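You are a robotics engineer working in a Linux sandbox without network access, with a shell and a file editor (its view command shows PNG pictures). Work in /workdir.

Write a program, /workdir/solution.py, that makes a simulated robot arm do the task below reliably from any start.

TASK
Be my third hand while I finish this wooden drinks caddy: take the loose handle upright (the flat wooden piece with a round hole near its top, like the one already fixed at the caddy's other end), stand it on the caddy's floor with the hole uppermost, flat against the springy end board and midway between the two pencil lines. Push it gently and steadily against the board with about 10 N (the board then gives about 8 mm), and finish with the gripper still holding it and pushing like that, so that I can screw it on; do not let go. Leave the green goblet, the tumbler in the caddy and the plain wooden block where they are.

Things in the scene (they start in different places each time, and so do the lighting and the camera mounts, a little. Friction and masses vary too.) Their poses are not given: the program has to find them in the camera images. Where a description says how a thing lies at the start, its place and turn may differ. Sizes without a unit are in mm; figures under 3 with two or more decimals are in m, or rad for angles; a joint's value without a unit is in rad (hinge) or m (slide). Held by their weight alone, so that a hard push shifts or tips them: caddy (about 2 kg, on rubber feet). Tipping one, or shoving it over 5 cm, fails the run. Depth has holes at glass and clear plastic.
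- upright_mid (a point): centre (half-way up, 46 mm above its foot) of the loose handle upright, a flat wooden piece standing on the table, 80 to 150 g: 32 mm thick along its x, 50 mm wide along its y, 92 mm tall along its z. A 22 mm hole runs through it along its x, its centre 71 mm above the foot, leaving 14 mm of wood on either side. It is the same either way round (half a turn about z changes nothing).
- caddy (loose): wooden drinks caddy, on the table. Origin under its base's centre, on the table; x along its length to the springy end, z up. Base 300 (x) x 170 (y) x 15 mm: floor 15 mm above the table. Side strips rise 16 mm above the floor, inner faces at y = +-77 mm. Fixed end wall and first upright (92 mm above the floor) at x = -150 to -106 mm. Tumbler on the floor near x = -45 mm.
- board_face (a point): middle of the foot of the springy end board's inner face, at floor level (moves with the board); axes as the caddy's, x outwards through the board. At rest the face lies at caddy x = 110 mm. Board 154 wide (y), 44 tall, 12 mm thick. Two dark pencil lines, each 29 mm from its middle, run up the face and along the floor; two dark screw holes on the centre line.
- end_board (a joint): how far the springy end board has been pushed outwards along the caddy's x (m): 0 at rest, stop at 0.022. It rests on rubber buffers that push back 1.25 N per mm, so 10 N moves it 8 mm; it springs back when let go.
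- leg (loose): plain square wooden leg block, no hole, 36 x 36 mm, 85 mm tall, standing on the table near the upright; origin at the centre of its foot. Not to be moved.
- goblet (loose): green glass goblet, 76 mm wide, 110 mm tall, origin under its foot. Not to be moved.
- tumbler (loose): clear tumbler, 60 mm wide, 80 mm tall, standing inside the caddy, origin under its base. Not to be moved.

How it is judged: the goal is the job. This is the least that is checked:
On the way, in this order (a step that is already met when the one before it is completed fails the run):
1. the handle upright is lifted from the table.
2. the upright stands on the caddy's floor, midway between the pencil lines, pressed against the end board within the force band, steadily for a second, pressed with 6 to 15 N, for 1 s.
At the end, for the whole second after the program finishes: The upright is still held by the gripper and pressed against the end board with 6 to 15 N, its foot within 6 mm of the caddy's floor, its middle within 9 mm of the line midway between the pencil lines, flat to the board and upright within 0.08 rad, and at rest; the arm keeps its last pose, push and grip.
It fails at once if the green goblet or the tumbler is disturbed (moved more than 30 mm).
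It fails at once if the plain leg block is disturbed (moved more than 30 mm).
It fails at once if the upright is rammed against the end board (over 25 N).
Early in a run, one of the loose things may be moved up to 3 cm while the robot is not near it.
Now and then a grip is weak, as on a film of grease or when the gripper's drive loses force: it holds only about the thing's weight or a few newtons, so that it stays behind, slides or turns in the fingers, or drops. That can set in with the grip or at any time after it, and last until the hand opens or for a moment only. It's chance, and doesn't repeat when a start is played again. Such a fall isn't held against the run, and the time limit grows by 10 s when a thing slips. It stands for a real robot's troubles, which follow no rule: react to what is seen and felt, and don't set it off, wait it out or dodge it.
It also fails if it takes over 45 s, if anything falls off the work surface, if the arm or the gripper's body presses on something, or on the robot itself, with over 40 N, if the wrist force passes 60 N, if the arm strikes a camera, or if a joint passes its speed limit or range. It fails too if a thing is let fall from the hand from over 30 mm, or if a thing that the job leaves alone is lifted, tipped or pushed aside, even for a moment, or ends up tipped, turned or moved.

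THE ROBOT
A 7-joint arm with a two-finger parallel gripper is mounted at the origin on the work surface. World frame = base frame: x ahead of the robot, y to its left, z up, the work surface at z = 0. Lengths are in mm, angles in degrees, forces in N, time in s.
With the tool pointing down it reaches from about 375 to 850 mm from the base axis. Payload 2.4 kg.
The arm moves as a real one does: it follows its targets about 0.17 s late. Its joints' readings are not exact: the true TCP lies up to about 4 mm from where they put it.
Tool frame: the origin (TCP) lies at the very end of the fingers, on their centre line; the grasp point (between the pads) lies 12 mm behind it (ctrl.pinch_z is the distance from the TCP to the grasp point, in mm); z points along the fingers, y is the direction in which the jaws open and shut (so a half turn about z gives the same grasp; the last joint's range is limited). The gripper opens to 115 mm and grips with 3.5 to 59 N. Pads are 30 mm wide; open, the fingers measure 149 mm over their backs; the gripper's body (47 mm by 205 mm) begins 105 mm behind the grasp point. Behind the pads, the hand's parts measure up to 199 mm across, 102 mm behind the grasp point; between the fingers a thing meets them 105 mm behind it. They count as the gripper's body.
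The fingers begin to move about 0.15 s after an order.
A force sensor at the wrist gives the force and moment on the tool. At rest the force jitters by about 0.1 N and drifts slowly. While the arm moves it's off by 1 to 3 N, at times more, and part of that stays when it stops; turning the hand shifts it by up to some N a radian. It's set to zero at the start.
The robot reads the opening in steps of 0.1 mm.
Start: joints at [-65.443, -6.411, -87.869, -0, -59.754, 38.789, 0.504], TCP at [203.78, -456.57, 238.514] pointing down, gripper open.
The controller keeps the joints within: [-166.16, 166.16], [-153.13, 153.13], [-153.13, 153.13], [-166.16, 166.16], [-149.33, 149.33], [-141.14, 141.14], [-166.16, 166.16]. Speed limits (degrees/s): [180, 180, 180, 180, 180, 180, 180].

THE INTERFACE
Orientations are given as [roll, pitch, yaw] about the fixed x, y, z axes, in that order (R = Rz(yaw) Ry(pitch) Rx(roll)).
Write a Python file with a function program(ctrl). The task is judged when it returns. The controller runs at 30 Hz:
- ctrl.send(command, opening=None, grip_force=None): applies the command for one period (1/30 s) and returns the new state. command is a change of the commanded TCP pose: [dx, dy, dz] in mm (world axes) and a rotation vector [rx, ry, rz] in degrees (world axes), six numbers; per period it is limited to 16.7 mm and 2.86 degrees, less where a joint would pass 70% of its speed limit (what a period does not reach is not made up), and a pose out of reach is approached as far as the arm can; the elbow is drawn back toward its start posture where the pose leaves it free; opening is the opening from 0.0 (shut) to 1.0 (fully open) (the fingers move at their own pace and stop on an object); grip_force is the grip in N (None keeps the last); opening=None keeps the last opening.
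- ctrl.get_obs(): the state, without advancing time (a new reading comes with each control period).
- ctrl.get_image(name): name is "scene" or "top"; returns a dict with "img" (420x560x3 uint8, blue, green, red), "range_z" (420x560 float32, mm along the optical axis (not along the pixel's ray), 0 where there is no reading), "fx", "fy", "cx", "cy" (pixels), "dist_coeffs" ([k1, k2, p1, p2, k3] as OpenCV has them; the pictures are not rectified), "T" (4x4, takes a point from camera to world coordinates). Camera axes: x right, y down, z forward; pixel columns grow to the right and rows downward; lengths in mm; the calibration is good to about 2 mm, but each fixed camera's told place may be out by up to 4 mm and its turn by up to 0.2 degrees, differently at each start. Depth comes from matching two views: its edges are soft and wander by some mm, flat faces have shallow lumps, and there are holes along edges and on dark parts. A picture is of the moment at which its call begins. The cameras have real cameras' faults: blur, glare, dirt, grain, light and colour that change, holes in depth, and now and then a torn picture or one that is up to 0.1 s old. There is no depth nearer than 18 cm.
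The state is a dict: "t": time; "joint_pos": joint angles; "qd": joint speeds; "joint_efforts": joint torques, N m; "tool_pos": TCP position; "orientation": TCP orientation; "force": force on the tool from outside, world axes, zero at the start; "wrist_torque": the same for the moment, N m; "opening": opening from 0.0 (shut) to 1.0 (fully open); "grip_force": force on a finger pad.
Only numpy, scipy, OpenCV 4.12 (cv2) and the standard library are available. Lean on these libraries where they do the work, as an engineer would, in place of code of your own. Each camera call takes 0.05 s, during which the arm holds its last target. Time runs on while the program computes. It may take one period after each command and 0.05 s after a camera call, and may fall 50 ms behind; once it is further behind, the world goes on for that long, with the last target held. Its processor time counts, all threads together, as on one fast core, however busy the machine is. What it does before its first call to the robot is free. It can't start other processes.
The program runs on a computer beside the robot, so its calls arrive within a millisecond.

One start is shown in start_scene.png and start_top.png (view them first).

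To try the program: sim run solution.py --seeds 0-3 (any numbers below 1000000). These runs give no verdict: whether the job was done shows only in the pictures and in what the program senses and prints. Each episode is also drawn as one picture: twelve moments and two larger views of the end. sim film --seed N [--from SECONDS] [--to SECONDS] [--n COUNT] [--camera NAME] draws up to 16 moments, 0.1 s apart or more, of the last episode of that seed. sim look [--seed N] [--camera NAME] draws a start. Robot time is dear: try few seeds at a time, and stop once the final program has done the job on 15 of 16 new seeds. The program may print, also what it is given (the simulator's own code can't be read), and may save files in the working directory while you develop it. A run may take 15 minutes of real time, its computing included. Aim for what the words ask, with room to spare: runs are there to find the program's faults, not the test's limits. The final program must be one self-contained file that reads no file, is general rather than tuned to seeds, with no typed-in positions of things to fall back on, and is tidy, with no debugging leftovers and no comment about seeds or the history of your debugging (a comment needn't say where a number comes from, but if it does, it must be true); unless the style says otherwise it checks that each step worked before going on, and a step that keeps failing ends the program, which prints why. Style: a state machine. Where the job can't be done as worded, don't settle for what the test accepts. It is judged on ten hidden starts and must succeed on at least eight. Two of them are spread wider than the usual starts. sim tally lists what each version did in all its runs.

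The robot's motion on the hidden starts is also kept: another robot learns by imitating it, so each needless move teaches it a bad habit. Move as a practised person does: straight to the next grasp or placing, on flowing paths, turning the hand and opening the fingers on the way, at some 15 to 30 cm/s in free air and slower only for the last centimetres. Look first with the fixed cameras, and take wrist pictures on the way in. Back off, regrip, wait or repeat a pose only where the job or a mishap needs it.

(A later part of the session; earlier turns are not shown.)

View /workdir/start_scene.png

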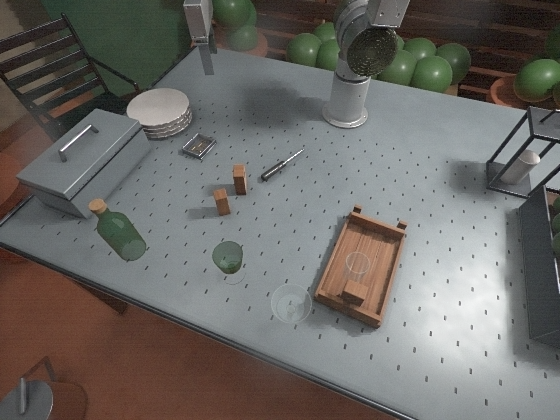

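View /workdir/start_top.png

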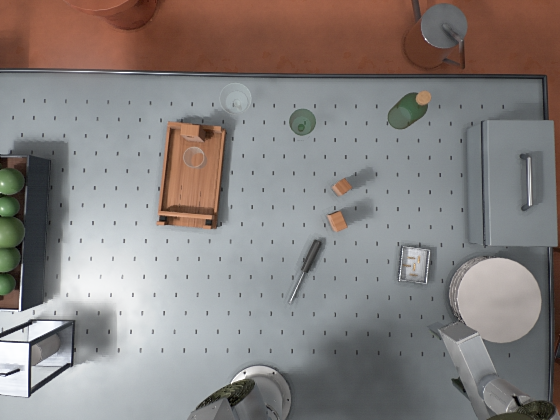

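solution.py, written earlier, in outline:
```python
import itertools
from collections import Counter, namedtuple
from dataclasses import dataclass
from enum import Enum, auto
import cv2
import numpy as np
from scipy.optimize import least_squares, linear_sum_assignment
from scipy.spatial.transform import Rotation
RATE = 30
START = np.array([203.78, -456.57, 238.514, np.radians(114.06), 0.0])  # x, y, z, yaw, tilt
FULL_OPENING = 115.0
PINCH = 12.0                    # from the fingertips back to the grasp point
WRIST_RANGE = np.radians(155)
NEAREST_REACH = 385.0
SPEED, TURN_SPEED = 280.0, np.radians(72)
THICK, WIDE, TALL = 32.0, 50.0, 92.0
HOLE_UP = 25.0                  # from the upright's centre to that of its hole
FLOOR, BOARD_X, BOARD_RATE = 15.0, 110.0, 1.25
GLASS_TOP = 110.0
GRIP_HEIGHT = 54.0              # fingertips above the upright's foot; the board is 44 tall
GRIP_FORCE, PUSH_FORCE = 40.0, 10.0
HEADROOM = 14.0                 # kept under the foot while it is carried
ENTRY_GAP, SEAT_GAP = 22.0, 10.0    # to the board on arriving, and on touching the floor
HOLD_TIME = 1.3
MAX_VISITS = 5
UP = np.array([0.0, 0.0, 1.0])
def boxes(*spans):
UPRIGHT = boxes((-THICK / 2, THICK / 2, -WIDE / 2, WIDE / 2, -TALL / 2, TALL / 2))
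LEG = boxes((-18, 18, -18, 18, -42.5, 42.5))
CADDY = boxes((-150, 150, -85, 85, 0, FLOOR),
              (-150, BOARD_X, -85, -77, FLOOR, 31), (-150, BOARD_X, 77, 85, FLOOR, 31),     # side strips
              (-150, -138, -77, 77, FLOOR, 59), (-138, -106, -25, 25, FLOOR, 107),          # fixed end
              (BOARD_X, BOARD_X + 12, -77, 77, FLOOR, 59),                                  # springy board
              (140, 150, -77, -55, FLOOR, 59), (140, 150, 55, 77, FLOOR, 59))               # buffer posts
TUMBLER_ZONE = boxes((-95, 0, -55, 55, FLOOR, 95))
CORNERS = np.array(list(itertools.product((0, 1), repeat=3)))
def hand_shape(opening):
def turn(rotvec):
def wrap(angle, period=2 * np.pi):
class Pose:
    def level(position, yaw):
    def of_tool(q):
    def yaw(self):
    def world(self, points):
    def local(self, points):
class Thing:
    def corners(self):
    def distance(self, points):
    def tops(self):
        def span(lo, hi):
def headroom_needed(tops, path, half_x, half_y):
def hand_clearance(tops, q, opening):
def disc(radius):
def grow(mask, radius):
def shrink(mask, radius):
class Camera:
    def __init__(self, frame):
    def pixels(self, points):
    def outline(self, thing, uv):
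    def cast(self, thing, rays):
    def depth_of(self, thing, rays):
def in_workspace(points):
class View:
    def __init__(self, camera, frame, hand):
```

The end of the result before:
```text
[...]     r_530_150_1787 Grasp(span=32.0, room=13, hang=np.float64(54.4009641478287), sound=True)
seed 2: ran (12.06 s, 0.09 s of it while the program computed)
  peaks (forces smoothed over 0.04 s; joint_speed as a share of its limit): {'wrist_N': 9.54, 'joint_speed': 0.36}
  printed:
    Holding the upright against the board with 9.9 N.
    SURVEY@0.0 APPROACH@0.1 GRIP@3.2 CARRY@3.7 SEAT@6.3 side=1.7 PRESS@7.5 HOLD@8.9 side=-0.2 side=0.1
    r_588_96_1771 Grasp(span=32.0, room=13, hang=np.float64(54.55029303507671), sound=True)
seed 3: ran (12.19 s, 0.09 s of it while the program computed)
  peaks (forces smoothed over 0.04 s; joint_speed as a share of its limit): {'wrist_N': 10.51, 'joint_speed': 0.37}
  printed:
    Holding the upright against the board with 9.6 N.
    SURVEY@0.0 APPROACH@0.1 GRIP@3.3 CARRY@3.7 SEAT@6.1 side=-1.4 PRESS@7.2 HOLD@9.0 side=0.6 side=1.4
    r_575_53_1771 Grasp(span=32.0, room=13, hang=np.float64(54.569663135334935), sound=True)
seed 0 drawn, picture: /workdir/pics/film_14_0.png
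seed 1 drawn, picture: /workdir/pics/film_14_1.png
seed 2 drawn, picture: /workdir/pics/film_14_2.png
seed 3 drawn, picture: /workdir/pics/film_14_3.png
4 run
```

```bash
cd /workdir; cat > dev/l2.py <<'E'
import sys,pickle,glob;sys.path.insert(0,'.')
from solution import *
np.set_printoptions(precision=1,suppress=True,linewidth=200)
d=pickle.load(open(glob.glob('data/%s*'%sys.argv[1])[0],'rb'));c=Pose(*d['c']);t0,t1,k=float(sys.argv[2]),float(sys.argv[3]),int(sys.argv[4])
for f in d['fits']:
    if t0<=f[1]<=t1:print('fit',f[0],'%.2f'%f[1],f[2],f[3],f[4],'->',f[5]-f[4],'yaw %.1f err %.2f n %d dt %.3f'%(np.degrees(f[6]),*f[7:]))
for st,q,o in [l for l in d['log'] if t0<=l[2]['t']<=t1][::k]:
    p=c.local(o['tool_pos']);print('%-8s %5.2f'%(st,o['t']),p,'lag',c.local(q[:3])-p,'F',o['force']@c.R,'r %.0f op %.1f g %.1f'%(np.hypot(*o['tool_pos'][:2]),o['opening']*115,o['grip_force']),*([o['orientation'],o['joint_pos']] if len(sys.argv)>5 else []))
E
python3 dev/l2.py r_530_150 0 6 12 1; python3 dev/l2.py r_530_150 6 13 4 1;python3 dev/l2.py r_530_150 24 28 5
```

View /workdir/pics/film_14_1.png

```text
fit SURVEY 0.05 C 2 [557.6 169.4   0. ] -> [-0.9 -3.8  0. ] yaw -156.9 err 0.65 n 2230 dt 0.028
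fit SURVEY 0.05 L 2 [ 496.8 -371.3   42.5] -> [-0.2 -1.9  0. ] yaw 37.0 err 1.10 n 1922 dt 0.012
fit SURVEY 0.05 U 2 [ 496.8 -371.3   46. ] -> [-2.1 -2.5  0. ] yaw 123.9 err 0.66 n 2178 dt 0.016
fit SURVEY 0.05 L 2 [ 635.6 -187.7   42.5] -> [ 1.2 -2.6  0. ] yaw 179.0 err 0.73 n 1748 dt 0.016
fit SURVEY 0.05 U 2 [ 635.6 -187.7   46. ] -> [ 2.2 -1.3  0. ] yaw -81.6 err 1.23 n 1966 dt 0.016
fit SURVEY 0.05 U 1 [ 494.7 -373.8   46. ] -> [-0.8  0.5  0. ] yaw 123.8 err 0.63 n 1292 dt 0.004
fit SURVEY 0.05 U 1 [ 494.7 -373.8   46. ] -> [2.2 0.6 0. ] yaw 124.2 err 0.54 n 1421 dt 0.004
fit APPROACH 0.81 U 1 [ 495.4 -373.2   46. ] -> [-0.3  0.2  0. ] yaw 124.5 err 0.57 n 1173 dt 0.008
fit APPROACH 1.52 U 1 [ 495.1 -373.    46. ] -> [0.5 0.4 0. ] yaw 125.1 err 0.56 n 1128 dt 0.008
fit GRIP 2.64 C 1 [556.7 165.5   0. ] -> [ 0.4 -2.3  0. ] yaw -157.0 err 0.58 n 1166 dt 0.026
fit CARRY 4.79 U 1 [ 555.2 -124.1   98.2] -> [ 0.3 -0.3  0.1] yaw -16.9 err 0.46 n 789 dt 0.009
fit CARRY 4.88 C 1 [557.1 163.2   0. ] -> [-0.  0.  0.] yaw -157.0 err 0.59 n 1141 dt 0.013
APPROACH  0.23 [531.9 431.7 229.4] lag [0.5 6.4 9.1] F [-0.2 -0.2 -1.3] r 494 op 115.0 g 0.0 [179.9  -1.1 114.1] [-65.4  -6.1 -88.5   0.1 -59.9  38.8   0.5]
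APPROACH  0.62 [516.3 436.1 229.5] lag [-31.6   7.3  -9.7] F [ 0.9 -1.2  0. ] r 499 op 85.3 g 0.0 [-180.    -0.5  108.9] [-63.6  -6.  -88.5   0.1 -59.5  38.5   7.4]
APPROACH  1.12 [423.9 446.2 192.3] lag [-42.3   8.7 -13. ] F [ 2.2 -0.8 -1.1] r 523 op 58.0 g 0.0 [-179.7   -0.5   84.3] [-53.6  -1.6 -88.7   0.1 -56.8  36.8  42.2]
APPROACH  1.52 [323.2 456.7 150.7] lag [-44.6   9.4 -12. ] F [ 2.  -0.9  0. ] r 565 op 58.0 g 0.0 [-179.3   -0.2   57.7] [-43.9   6.2 -85.7   0.1 -52.7  36.2  78.4]
APPROACH  1.98 [241.4 466.4 114.9] lag [-10.9   4.7  -6.6] F [ 1.8 -1.9 -0.1] r 610 op 58.0 g 0.0 [-179.4    0.1   37.1] [-37.3  14.4 -81.    0.1 -48.9  36.3 105.6]
APPROACH  2.38 [231.  470.3  76.7] lag [ -0.5   0.8 -16.8] F [ 2.6 -2.5 -0.3] r 619 op 58.0 g 0.0 [-179.8   -0.    35. ] [-36.6  17.  -82.4   0.1 -46.9  33.8 108.4]
GRIP      2.83 [230.2 471.6  54.9] lag [ 0.3 -0.5 -0.9] F [ 2.7 -2.  -0.4] r 621 op 53.8 g 0.0 [179.9  -0.   35.1] [-36.5  18.1 -83.6   0.  -45.9  32.3 108.4]
CARRY     3.23 [230.2 471.6  54.5] lag [ 0.3 -0.4  4.6] F [ 2.9 -1.9  0.7] r 621 op 31.7 g 40.0 [179.9  -0.   35.1] [-36.5  18.1 -83.6   0.  -45.9  32.2 108.4]
CARRY     3.62 [229.5 471.6  84.8] lag [-5.8 -7.8 15.7] F [ 2.9 -0.4 -1.9] r 621 op 31.7 g 40.0 [179.9  -0.   35.1] [-36.5  16.6 -82.   -0.  -47.2  34.1 108.4]
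CARRY     4.03 [189.3 426.3 105.8] lag [-25.8 -31.5  -2.4] F [ 4.4 -2.3 -2.4] r 605 op 31.7 g 40.0 [-180.     0.    43.8] [-31.   13.4 -83.1  -0.  -48.9  34.6 105.2]
CARRY     4.42 [125.1 345.  106.5] lag [-20.1 -34.4  -3. ] F [ 2.6  0.5 -0.5] r 586 op 31.7 g 40.0 [180.   0.  59.] [-21.2  10.4 -86.3  -0.  -50.   33.3  99.8]
CARRY     4.88 [ 73.5 244.4 106.8] lag [ -7.3 -25.9  -3.3] F [ 0.5 -1.  -1.2] r 564 op 31.7 g 40.0 [179.9  -0.   76.2] [-10.1   6.9 -89.9   0.  -51.2  31.9  93.7]
CARRY     5.28 [ 51.5 158.7 107. ] lag [ -3.8 -40.5  -3.6] F [ 0.4  0.7 -2. ] r 543 op 31.7 g 40.0 [179.9   0.   89.7] [ -1.2   3.5 -93.3  -0.  -52.5  30.6  89.1]
CARRY     5.67 [ 42.   55.2 107.5] lag [  0.8 -35.9  -5.3] F [-0.5 -0.8 -1.7] r 519 op 31.7 g 40.0 [179.8   0.  104.9] [  9.8  -0.4 -97.   -0.  -53.9  29.3  84.9]
fit SEAT 6.24 U 1 [490.5 134.2  77.3] -> [ 1.2 -2.4  0. ] yaw 22.9 err 0.49 n 513 dt 0.008
fit SURVEY 12.24 C 2 [557.1 163.3   0. ] -> [-12.8  -3.7   0. ] yaw -157.0 err 0.61 n 1586 dt 0.044
fit SURVEY 12.24 U 2 [493.6 120.9  61. ] -> [-14.2   3.6   0. ] yaw 21.4 err 0.43 n 391 dt 0.016
fit SURVEY 12.84 C 2 [544.3 159.6   0. ] -> [-0.  -0.1  0. ] yaw -157.0 err 0.61 n 1637 dt 0.039
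fit SURVEY 12.84 U 2 [475.9 113.6  61. ] -> [ 0.8 10.7  0. ] yaw 24.4 err 0.38 n 485 dt 0.020
CARRY     6.01 [42.9  2.4 96.5] lag [ -0.5  -3.  -11.7] F [ 0.8 -1.2 -1.8] r 509 op 31.7 g 40.0 [180.    0.  112.5] [ 15.6  -1.3 -99.1  -0.  -54.1  28.   83.1]
SEAT      6.14 [41.9  0.4 89.5] lag [ 0.6 -0.9 -6.2] F [-0.7 -0.7 -1.7] r 510 op 31.7 g 40.0 [179.8   0.  112.8] [ 15.8  -1.  -99.7  -0.  -53.7  27.5  83. ]
SEAT      6.33 [42.9  0.2 84.4] lag [ 0.7 -0.8 -2.3] F [-0.1 -0.6 -1.8] r 509 op 31.7 g 40.0 [180.    0.  112.9] [  15.8   -0.8 -100.    -0.   -53.5   27.2   82.9]
SEAT      6.46 [43.3  0.2 82.8] lag [ 3.  -1.3 -3.6] F [-0.1 -0.6 -1.2] r 508 op 31.7 g 40.0 [180.    0.  112.9] [  15.8   -0.8 -100.2   -0.   -53.4   27.1   82.9]
SEAT      6.59 [46.6 -0.7 77.9] lag [ 3.1 -1.8 -2.6] F [-0.4 -0.3 -1.6] r 505 op 31.7 g 40.0 [-179.8    0.   113. ] [  15.9   -0.8 -100.7   -0.   -53.4   26.8   82.9]
SEAT      6.72 [50.4 -2.1 73.7] lag [ 2.3 -1.  -1.8] F [ 0.  -0.  -1.2] r 501 op 31.7 g 40.0 [-179.7   -0.   113. ] [  16.    -1.1 -101.5   -0.   -53.4   26.4   83. ]
SEAT      6.86 [52.4 -2.8 71.8] lag [ 1.7 -0.3 -1.7] F [-0.7 -0.9 -1.6] r 499 op 31.7 g 40.0 [-179.9    0.   113. ] [  16.    -1.5 -102.2   -0.   -53.4   26.    83. ]
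SEAT      6.99 [54.  -3.  70.3] lag [ 0.4 -0.1 -1.2] F [-0.7 -0.4 -1.5] r 497 op 31.7 g 40.0 [-180.    0.  113.] [  16.    -1.7 -102.6   -0.   -53.4   25.8   83.1]
SEAT      7.12 [54.6 -3.  69.4] lag [-0.2 -0.1 -0.9] F [ 0.1 -0.4  2.6] r 497 op 31.7 g 40.0 [-179.9    0.   113. ] [  16.    -1.8 -102.7   -0.   -53.4   25.7   83.1]
PRESS     7.26 [54.3 -3.  69.4] lag [ 1.4 -0.1 -0.3] F [ 0.2 -0.3  1.3] r 497 op 31.7 g 40.0 [180.   0. 113.] [  16.    -1.8 -102.7   -0.   -53.4   25.7   83.1]
PRESS     7.39 [54.5 -3.  69.3] lag [ 4.4 -0.1 -0.3] F [-0.6  0.1  0.4] r 497 op 31.7 g 40.0 [179.9   0.  113. ] [  16.    -2.  -102.9   -0.   -53.4   25.6   83.1]
PRESS     7.53 [56.2 -3.2 69.4] lag [ 5.9  0.2 -0.3] F [-0.4 -0.4 -0.2] r 495 op 31.7 g 40.0 [179.8   0.1 113. ] [  16.    -2.4 -103.4   -0.   -53.4   25.5   83.1]
PRESS     7.66 [60.3 -3.6 69.3] lag [ 5.3  0.7 -0.3] F [-0.1 -0.   0.3] r 491 op 31.7 g 40.0 [179.8   0.  113. ] [  16.    -3.  -103.9   -0.   -53.6   25.3   83. ]
PRESS     7.79 [63.8 -4.  69.3] lag [ 5.   1.1 -0.3] F [-0.7  0.1  0.1] r 487 op 31.7 g 40.0 [179.9   0.  113.1] [  16.    -3.5 -104.3   -0.   -53.9   25.2   83. ]
PRESS     7.92 [65.8 -3.9 69.4] lag [ 6.3  1.  -0.3] F [-3.  -0.8 -1.7] r 485 op 31.7 g 40.0 [179.7   0.  113.1] [  16.    -4.  -104.8    0.   -54.    24.9   82.9]
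PRESS     8.06 [67.7 -3.4 69.8] lag [ 6.9  0.5 -0.7] F [-5.4 -1.7 -2.2] r 484 op 31.7 g 40.0 [179.5   0.  113. ] [  15.9   -4.6 -105.3    0.   -54.2   24.6   82.8]
PRESS     8.19 [69.1 -3.1 70. ] lag [ 7.3  0.3 -1. ] F [-7.3 -1.8 -2.8] r 482 op 31.7 g 40.0 [179.3   0.  113. ] [  15.8   -5.  -105.7    0.   -54.3   24.4   82.8]
PRESS     8.32 [69.8 -3.  70.3] lag [ 7.7  0.2 -1.2] F [-7.9 -1.6 -2.9] r 482 op 31.7 g 40.0 [179.2   0.1 113. ] [  15.8   -5.3 -105.9    0.1  -54.3   24.3   82.7]
PRESS     8.46 [70.3 -2.9 70.4] lag [ 8.1  0.1 -1.4] F [-8.4 -1.5 -3.1] r 481 op 31.7 g 40.0 [179.1   0.1 113. ] [  15.7   -5.5 -106.1    0.1  -54.3   24.2   82.7]
PRESS     8.59 [70.8 -2.8 70.6] lag [ 8.4  0.  -1.5] F [-9.  -1.5 -3.3] r 481 op 31.7 g 40.0 [179.    0.1 113. ] [  15.7   -5.7 -106.2    0.1  -54.4   24.1   82.7]
PRESS     8.72 [71.9 -2.7 70.6] lag [ 7.8 -0.1 -1.5] F [-8.2 -0.8 -2.7] r 480 op 31.7 g 40.0 [179.1   0.1 113. ] [  15.7   -5.8 -106.4    0.   -54.4   24.1   82.7]
PRESS     8.86 [72.6 -2.6 70.6] lag [ 7.9 -0.2 -1.5] F [-8.2 -0.8 -2.8] r 479 op 31.7 g 40.0 [179.1   0.1 113. ] [  15.7   -6.  -106.5    0.   -54.5   24.1   82.7]
PRESS     8.99 [73.  -2.6 70.6] lag [ 8.3 -0.1 -1.5] F [-8.8 -1.1 -3.3] r 478 op 31.7 g 40.0 [179.    0.1 113. ] [  15.7   -6.1 -106.6    0.   -54.5   24.1   82.7]
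PRESS     9.12 [73.4 -2.6 70.6] lag [ 8.5 -0.2 -1.5] F [-8.9 -1.1 -3.7] r 478 op 31.7 g 40.0 [179.    0.1 113. ] [  15.7   -6.2 -106.7    0.   -54.5   24.    82.6]
PRESS     9.26 [75.  -2.5 70.5] lag [ 7.5 -0.2 -1.5] F [-8.  -0.7 -2.2] r 476 op 31.7 g 40.0 [179.1   0.1 113. ] [  15.7   -6.3 -106.8    0.   -54.6   24.    82.6]
PRESS     9.39 [75.4 -2.5 70.6] lag [ 7.9 -0.2 -1.5] F [-8.5 -0.8 -3.2] r 476 op 31.7 g 40.0 [179.1   0.1 113. ] [  15.6   -6.4 -106.9    0.   -54.6   24.    82.6]
PRESS     9.53 [75.7 -2.5 70.6] lag [ 8.3 -0.2 -1.5] F [-8.7 -0.7 -3.6] r 476 op 31.7 g 40.0 [179.    0.1 113. ] [  15.6   -6.6 -107.     0.   -54.6   23.9   82.6]
PRESS     9.66 [76.5 -2.5 70.6] lag [ 8.1 -0.2 -1.5] F [-8.4 -0.5 -3.1] r 475 op 31.7 g 40.0 [179.    0.1 113. ] [  15.6   -6.7 -107.1    0.   -54.7   23.9   82.6]
PRESS     9.79 [77.6 -2.5 70.6] lag [ 7.7 -0.2 -1.5] F [-8.2 -0.5 -2.5] r 474 op 31.7 g 40.0 [179.1   0.1 113. ] [  15.6   -6.8 -107.2    0.   -54.7   23.9   82.6]
PRESS     9.93 [78.  -2.5 70.6] lag [ 8.1 -0.2 -1.5] F [-8.4 -0.9 -2.9] r 473 op 31.7 g 40.0 [179.    0.1 113. ] [  15.6   -6.9 -107.3    0.   -54.7   23.9   82.6]
PRESS    10.06 [78.3 -2.5 70.6] lag [ 8.5 -0.2 -1.6] F [-9.  -0.8 -3.7] r 473 op 31.7 g 40.0 [179.    0.1 113. ] [  15.6   -7.  -107.4    0.   -54.7   23.8   82.6]
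PRESS    10.19 [79.7 -2.4 70.6] lag [ 7.7 -0.2 -1.5] F [-8.4 -0.7 -2.4] r 472 op 31.7 g 40.0 [179.1   0.1 113. ] [  15.6   -7.1 -107.5    0.   -54.8   23.9   82.6]
PRESS    10.32 [80.4 -2.5 70.6] lag [ 7.8 -0.2 -1.5] F [-8.5 -0.2 -2.9] r 471 op 31.7 g 40.0 [179.1   0.1 113. ] [  15.6   -7.3 -107.6    0.   -54.9   23.9   82.5]
PRESS    10.46 [80.7 -2.4 70.6] lag [ 8.1 -0.2 -1.6] F [-8.9 -0.6 -3.4] r 471 op 31.7 g 40.0 [179.    0.1 113. ] [  15.6   -7.4 -107.7    0.   -54.9   23.8   82.5]
PRESS    10.59 [81.1 -2.4 70.6] lag [ 8.4 -0.2 -1.6] F [-9.3 -0.6 -3.8] r 470 op 31.7 g 40.0 [179.    0.1 113. ] [  15.6   -7.5 -107.8    0.   -54.9   23.7   82.5]
PRESS    10.72 [82.4 -2.4 70.6] lag [ 7.5 -0.3 -1.5] F [-7.9 -0.2 -2.9] r 469 op 31.7 g 40.0 [179.1   0.1 113. ] [  15.5   -7.6 -107.9    0.   -55.    23.8   82.5]
PRESS    10.86 [82.9 -2.4 70.6] lag [ 7.9 -0.3 -1.6] F [-8.8 -0.4 -3. ] r 469 op 31.7 g 40.0 [179.1   0.1 113. ] [  15.5   -7.7 -108.     0.   -55.    23.8   82.5]
PRESS    10.99 [83.2 -2.4 70.6] lag [ 8.2 -0.2 -1.6] F [-9.3 -0.3 -3.7] r 468 op 31.7 g 40.0 [179.    0.1 113. ] [  15.5   -7.8 -108.1    0.   -55.    23.7   82.5]
PRESS    11.12 [83.7 -2.4 70.7] lag [ 8.2 -0.3 -1.6] F [-9.3 -0.5 -3.7] r 468 op 31.7 g 40.0 [179.    0.1 113. ] [  15.5   -7.9 -108.2    0.   -55.    23.7   82.5]
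BACK_OFF 11.26 [84.9 -2.4 70.6] lag [ 6.9 -0.2 -1.6] F [-8.2 -0.2 -2.6] r 467 op 31.7 g 40.0 [179.1   0.1 113. ] [  15.5   -8.  -108.3    0.   -55.1   23.7   82.5]
BACK_OFF 11.39 [84.9 -2.4 70.7] lag [-0.2  0.2 -1.6] F [-8.6 -0.1 -3.1] r 467 op 31.7 g 40.0 [179.1   0.1 113. ] [  15.5   -8.  -108.3    0.   -55.1   23.7   82.5]
BACK_OFF 11.53 [82.9 -2.3 70.4] lag [-13.9   1.   -1.4] F [-5.1 -0.8 -0.7] r 469 op 31.7 g 40.0 [179.3   0.  113. ] [  15.5   -7.3 -107.7    0.   -55.    23.9   82.5]
BACK_OFF 11.66 [77.7 -1.2 69.4] lag [-20.9   0.6  -0.3] F [ 4.3 -0.3  4.7] r 474 op 31.7 g 40.0 [-179.6   -0.1  112.9] [  15.5   -5.1 -105.8    0.   -54.5   25.2   82.6]
BACK_OFF 11.79 [63.8  0.6 69.3] lag [-9.5 -1.  -0.3] F [ 1.5 -0.5  9.8] r 488 op 31.7 g 40.0 [-179.7   -0.   112.8] [  15.5   -3.  -103.9   -0.   -53.6   25.8   82.7]
RELEASE  11.93 [60.2  1.  69.4] lag [-5.9 -1.4 -0.3] F [ 2.8 -0.3 11.1] r 492 op 31.7 g 40.0 [-179.5   -0.1  112.8] [  15.5   -2.2 -103.1   -0.   -53.4   26.1   82.7]
RELEASE  12.06 [59.3  1.  67.5] lag [-4.9 -1.4  1.5] F [ 0.6 -0.2 -0.6] r 492 op 41.2 g 0.0 [-179.5   -0.1  112.8] [  15.5   -2.  -103.1    0.   -53.2   26.1   82.7]
RELEASE  12.19 [56.7  0.8 68.4] lag [-2.4 -1.2  0.7] F [-0.2 -0.6 -0.1] r 495 op 55.5 g 0.0 [-179.8   -0.   112.8] [  15.5   -1.9 -103.     0.   -53.1   26.    82.7]
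RELEASE  12.43 [55.3 -0.2 68.9] lag [0.3 0.3 1.7] F [-0.1 -0.3 -0.1] r 496 op 58.0 g 0.0 [-179.9   -0.   112.9] [  15.7   -1.9 -102.9    0.   -53.    26.    82.8]
RELEASE  12.56 [55.4 -0.2 69. ] lag [ 0.3  0.3 14.9] F [-0.  -0.3 -0.8] r 496 op 58.0 g 0.0 [-179.9   -0.   112.9] [  15.7   -1.9 -102.9    0.   -53.    26.1   82.8]
RELEASE  12.69 [56.3 -0.3 78.9] lag [-0.6  0.4 18.2] F [ 0.8 -0.7 -0.3] r 495 op 58.0 g 0.0 [-179.8   -0.   112.9] [  15.7   -2.5 -102.3    0.   -53.6   26.8   82.8]
APPROACH 12.93 [53.9  0.1 98.3] lag [1.8 0.1 0.5] F [-0.7 -0.   0.3] r 498 op 58.0 g 0.0 [179.8   0.  113. ] [  15.7   -3.6 -101.1    0.   -54.4   27.8   82.7]
fit HOLD 26.32 U 1 [435.5 112.9  62. ] -> [ 1.3 -1.8  0. ] yaw 22.4 err 0.61 n 551 dt 0.008
fit HOLD 26.38 U 1 [435.5 112.9  62. ] -> [ 0.7 -1.3  0. ] yaw 22.4 err 0.62 n 538 dt 0.012
SEAT     24.02 [80.9 -1.1 73.2] lag [ 2.3 -0.2 -2.4] F [-0.6 -0.7 -1.7] r 471 op 31.7 g 40.0
SEAT     24.19 [83.2 -1.4 70.7] lag [ 0.8  0.1 -1.5] F [ 0.  -0.4 -1. ] r 468 op 31.7 g 40.0
SEAT     24.36 [84.  -1.5 69.4] lag [-0.   0.2 -1. ] F [ 0.3 -0.4  2.3] r 468 op 31.7 g 40.0
PRESS    24.52 [84.  -1.4 69.4] lag [ 2.   0.1 -0.3] F [-0.2 -0.4  1.1] r 468 op 31.7 g 40.0
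PRESS    24.69 [84.7 -1.5 69.3] lag [ 5.5  0.2 -0.3] F [-0.8 -0.6  0.3] r 467 op 31.7 g 40.0
PRESS    24.86 [89.2 -2.1 69.3] lag [ 5.   0.8 -0.3] F [-0.8  0.1  0.8] r 462 op 31.7 g 40.0
PRESS    25.02 [93.6 -2.6 69.3] lag [ 4.8  1.3 -0.2] F [-1.2 -0.3  0.7] r 458 op 31.7 g 40.0
PRESS    25.19 [96.2 -2.1 69.4] lag [ 5.9  0.8 -0.3] F [-4.  -0.8 -1.4] r 455 op 31.7 g 40.0
PRESS    25.36 [98.5 -1.5 69.7] lag [ 6.3  0.3 -0.6] F [-6.3 -1.8 -2.7] r 453 op 31.7 g 40.0
PRESS    25.52 [99.5 -1.3 70. ] lag [ 7.  0. -1.] F [-7.5 -1.5 -3. ] r 452 op 31.7 g 40.0
PRESS    25.69 [100.2  -1.2  70.2] lag [ 7.4 -0.1 -1.1] F [-8.6 -1.6 -3.2] r 452 op 31.7 g 40.0
PRESS    25.86 [100.7  -1.1  70.3] lag [ 7.6 -0.2 -1.3] F [-8.9 -1.7 -3.3] r 451 op 31.7 g 40.0
PRESS    26.02 [100.9  -1.1  70.4] lag [ 7.7 -0.2 -1.4] F [-9.3 -1.5 -3.7] r 451 op 31.7 g 40.0
HOLD     26.19 [101.1  -1.   70.5] lag [ 7.7 -0.2 -1.4] F [-9.3 -1.5 -3.7] r 451 op 31.7 g 40.0
HOLD     26.46 [102.1  -0.9  70.4] lag [ 6.7 -0.4 -1.3] F [-8.3 -0.6 -2.3] r 450 op 31.7 g 40.0
HOLD     26.62 [102.1  -0.9  70.4] lag [ 6.7 -0.4 -1.4] F [-8.2 -0.9 -2.3] r 450 op 31.7 g 40.0
HOLD     26.79 [102.1  -0.9  70.4] lag [ 6.7 -0.4 -1.3] F [-8.4 -0.8 -2.3] r 450 op 31.7 g 40.0
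HOLD     26.96 [102.1  -0.9  70.4] lag [ 6.7 -0.4 -1.4] F [-8.3 -0.7 -2.4] r 450 op 31.7 g 40.0
HOLD     27.12 [102.1  -0.9  70.4] lag [ 6.7 -0.4 -1.4] F [-8.1 -0.6 -2.4] r 450 op 31.7 g 40.0
HOLD     27.29 [102.1  -0.9  70.4] lag [ 6.7 -0.4 -1.3] F [-8.5 -0.7 -2.5] r 450 op 31.7 g 40.0
HOLD     27.46 [102.1  -0.9  70.4] lag [ 6.7 -0.4 -1.4] F [-8.1 -0.6 -2.3] r 450 op 31.7 g 40.0
END      27.62 [102.1  -0.9  70.4] lag [ 6.7 -0.4 -1.3] F [-8.3 -0.6 -2.3] r 450 op 31.7 g 40.0
END      27.79 [102.1  -0.9  70.4] lag [ 6.7 -0.4 -1.3] F [-8.5 -0.7 -2.3] r 450 op 31.7 g 40.0
```

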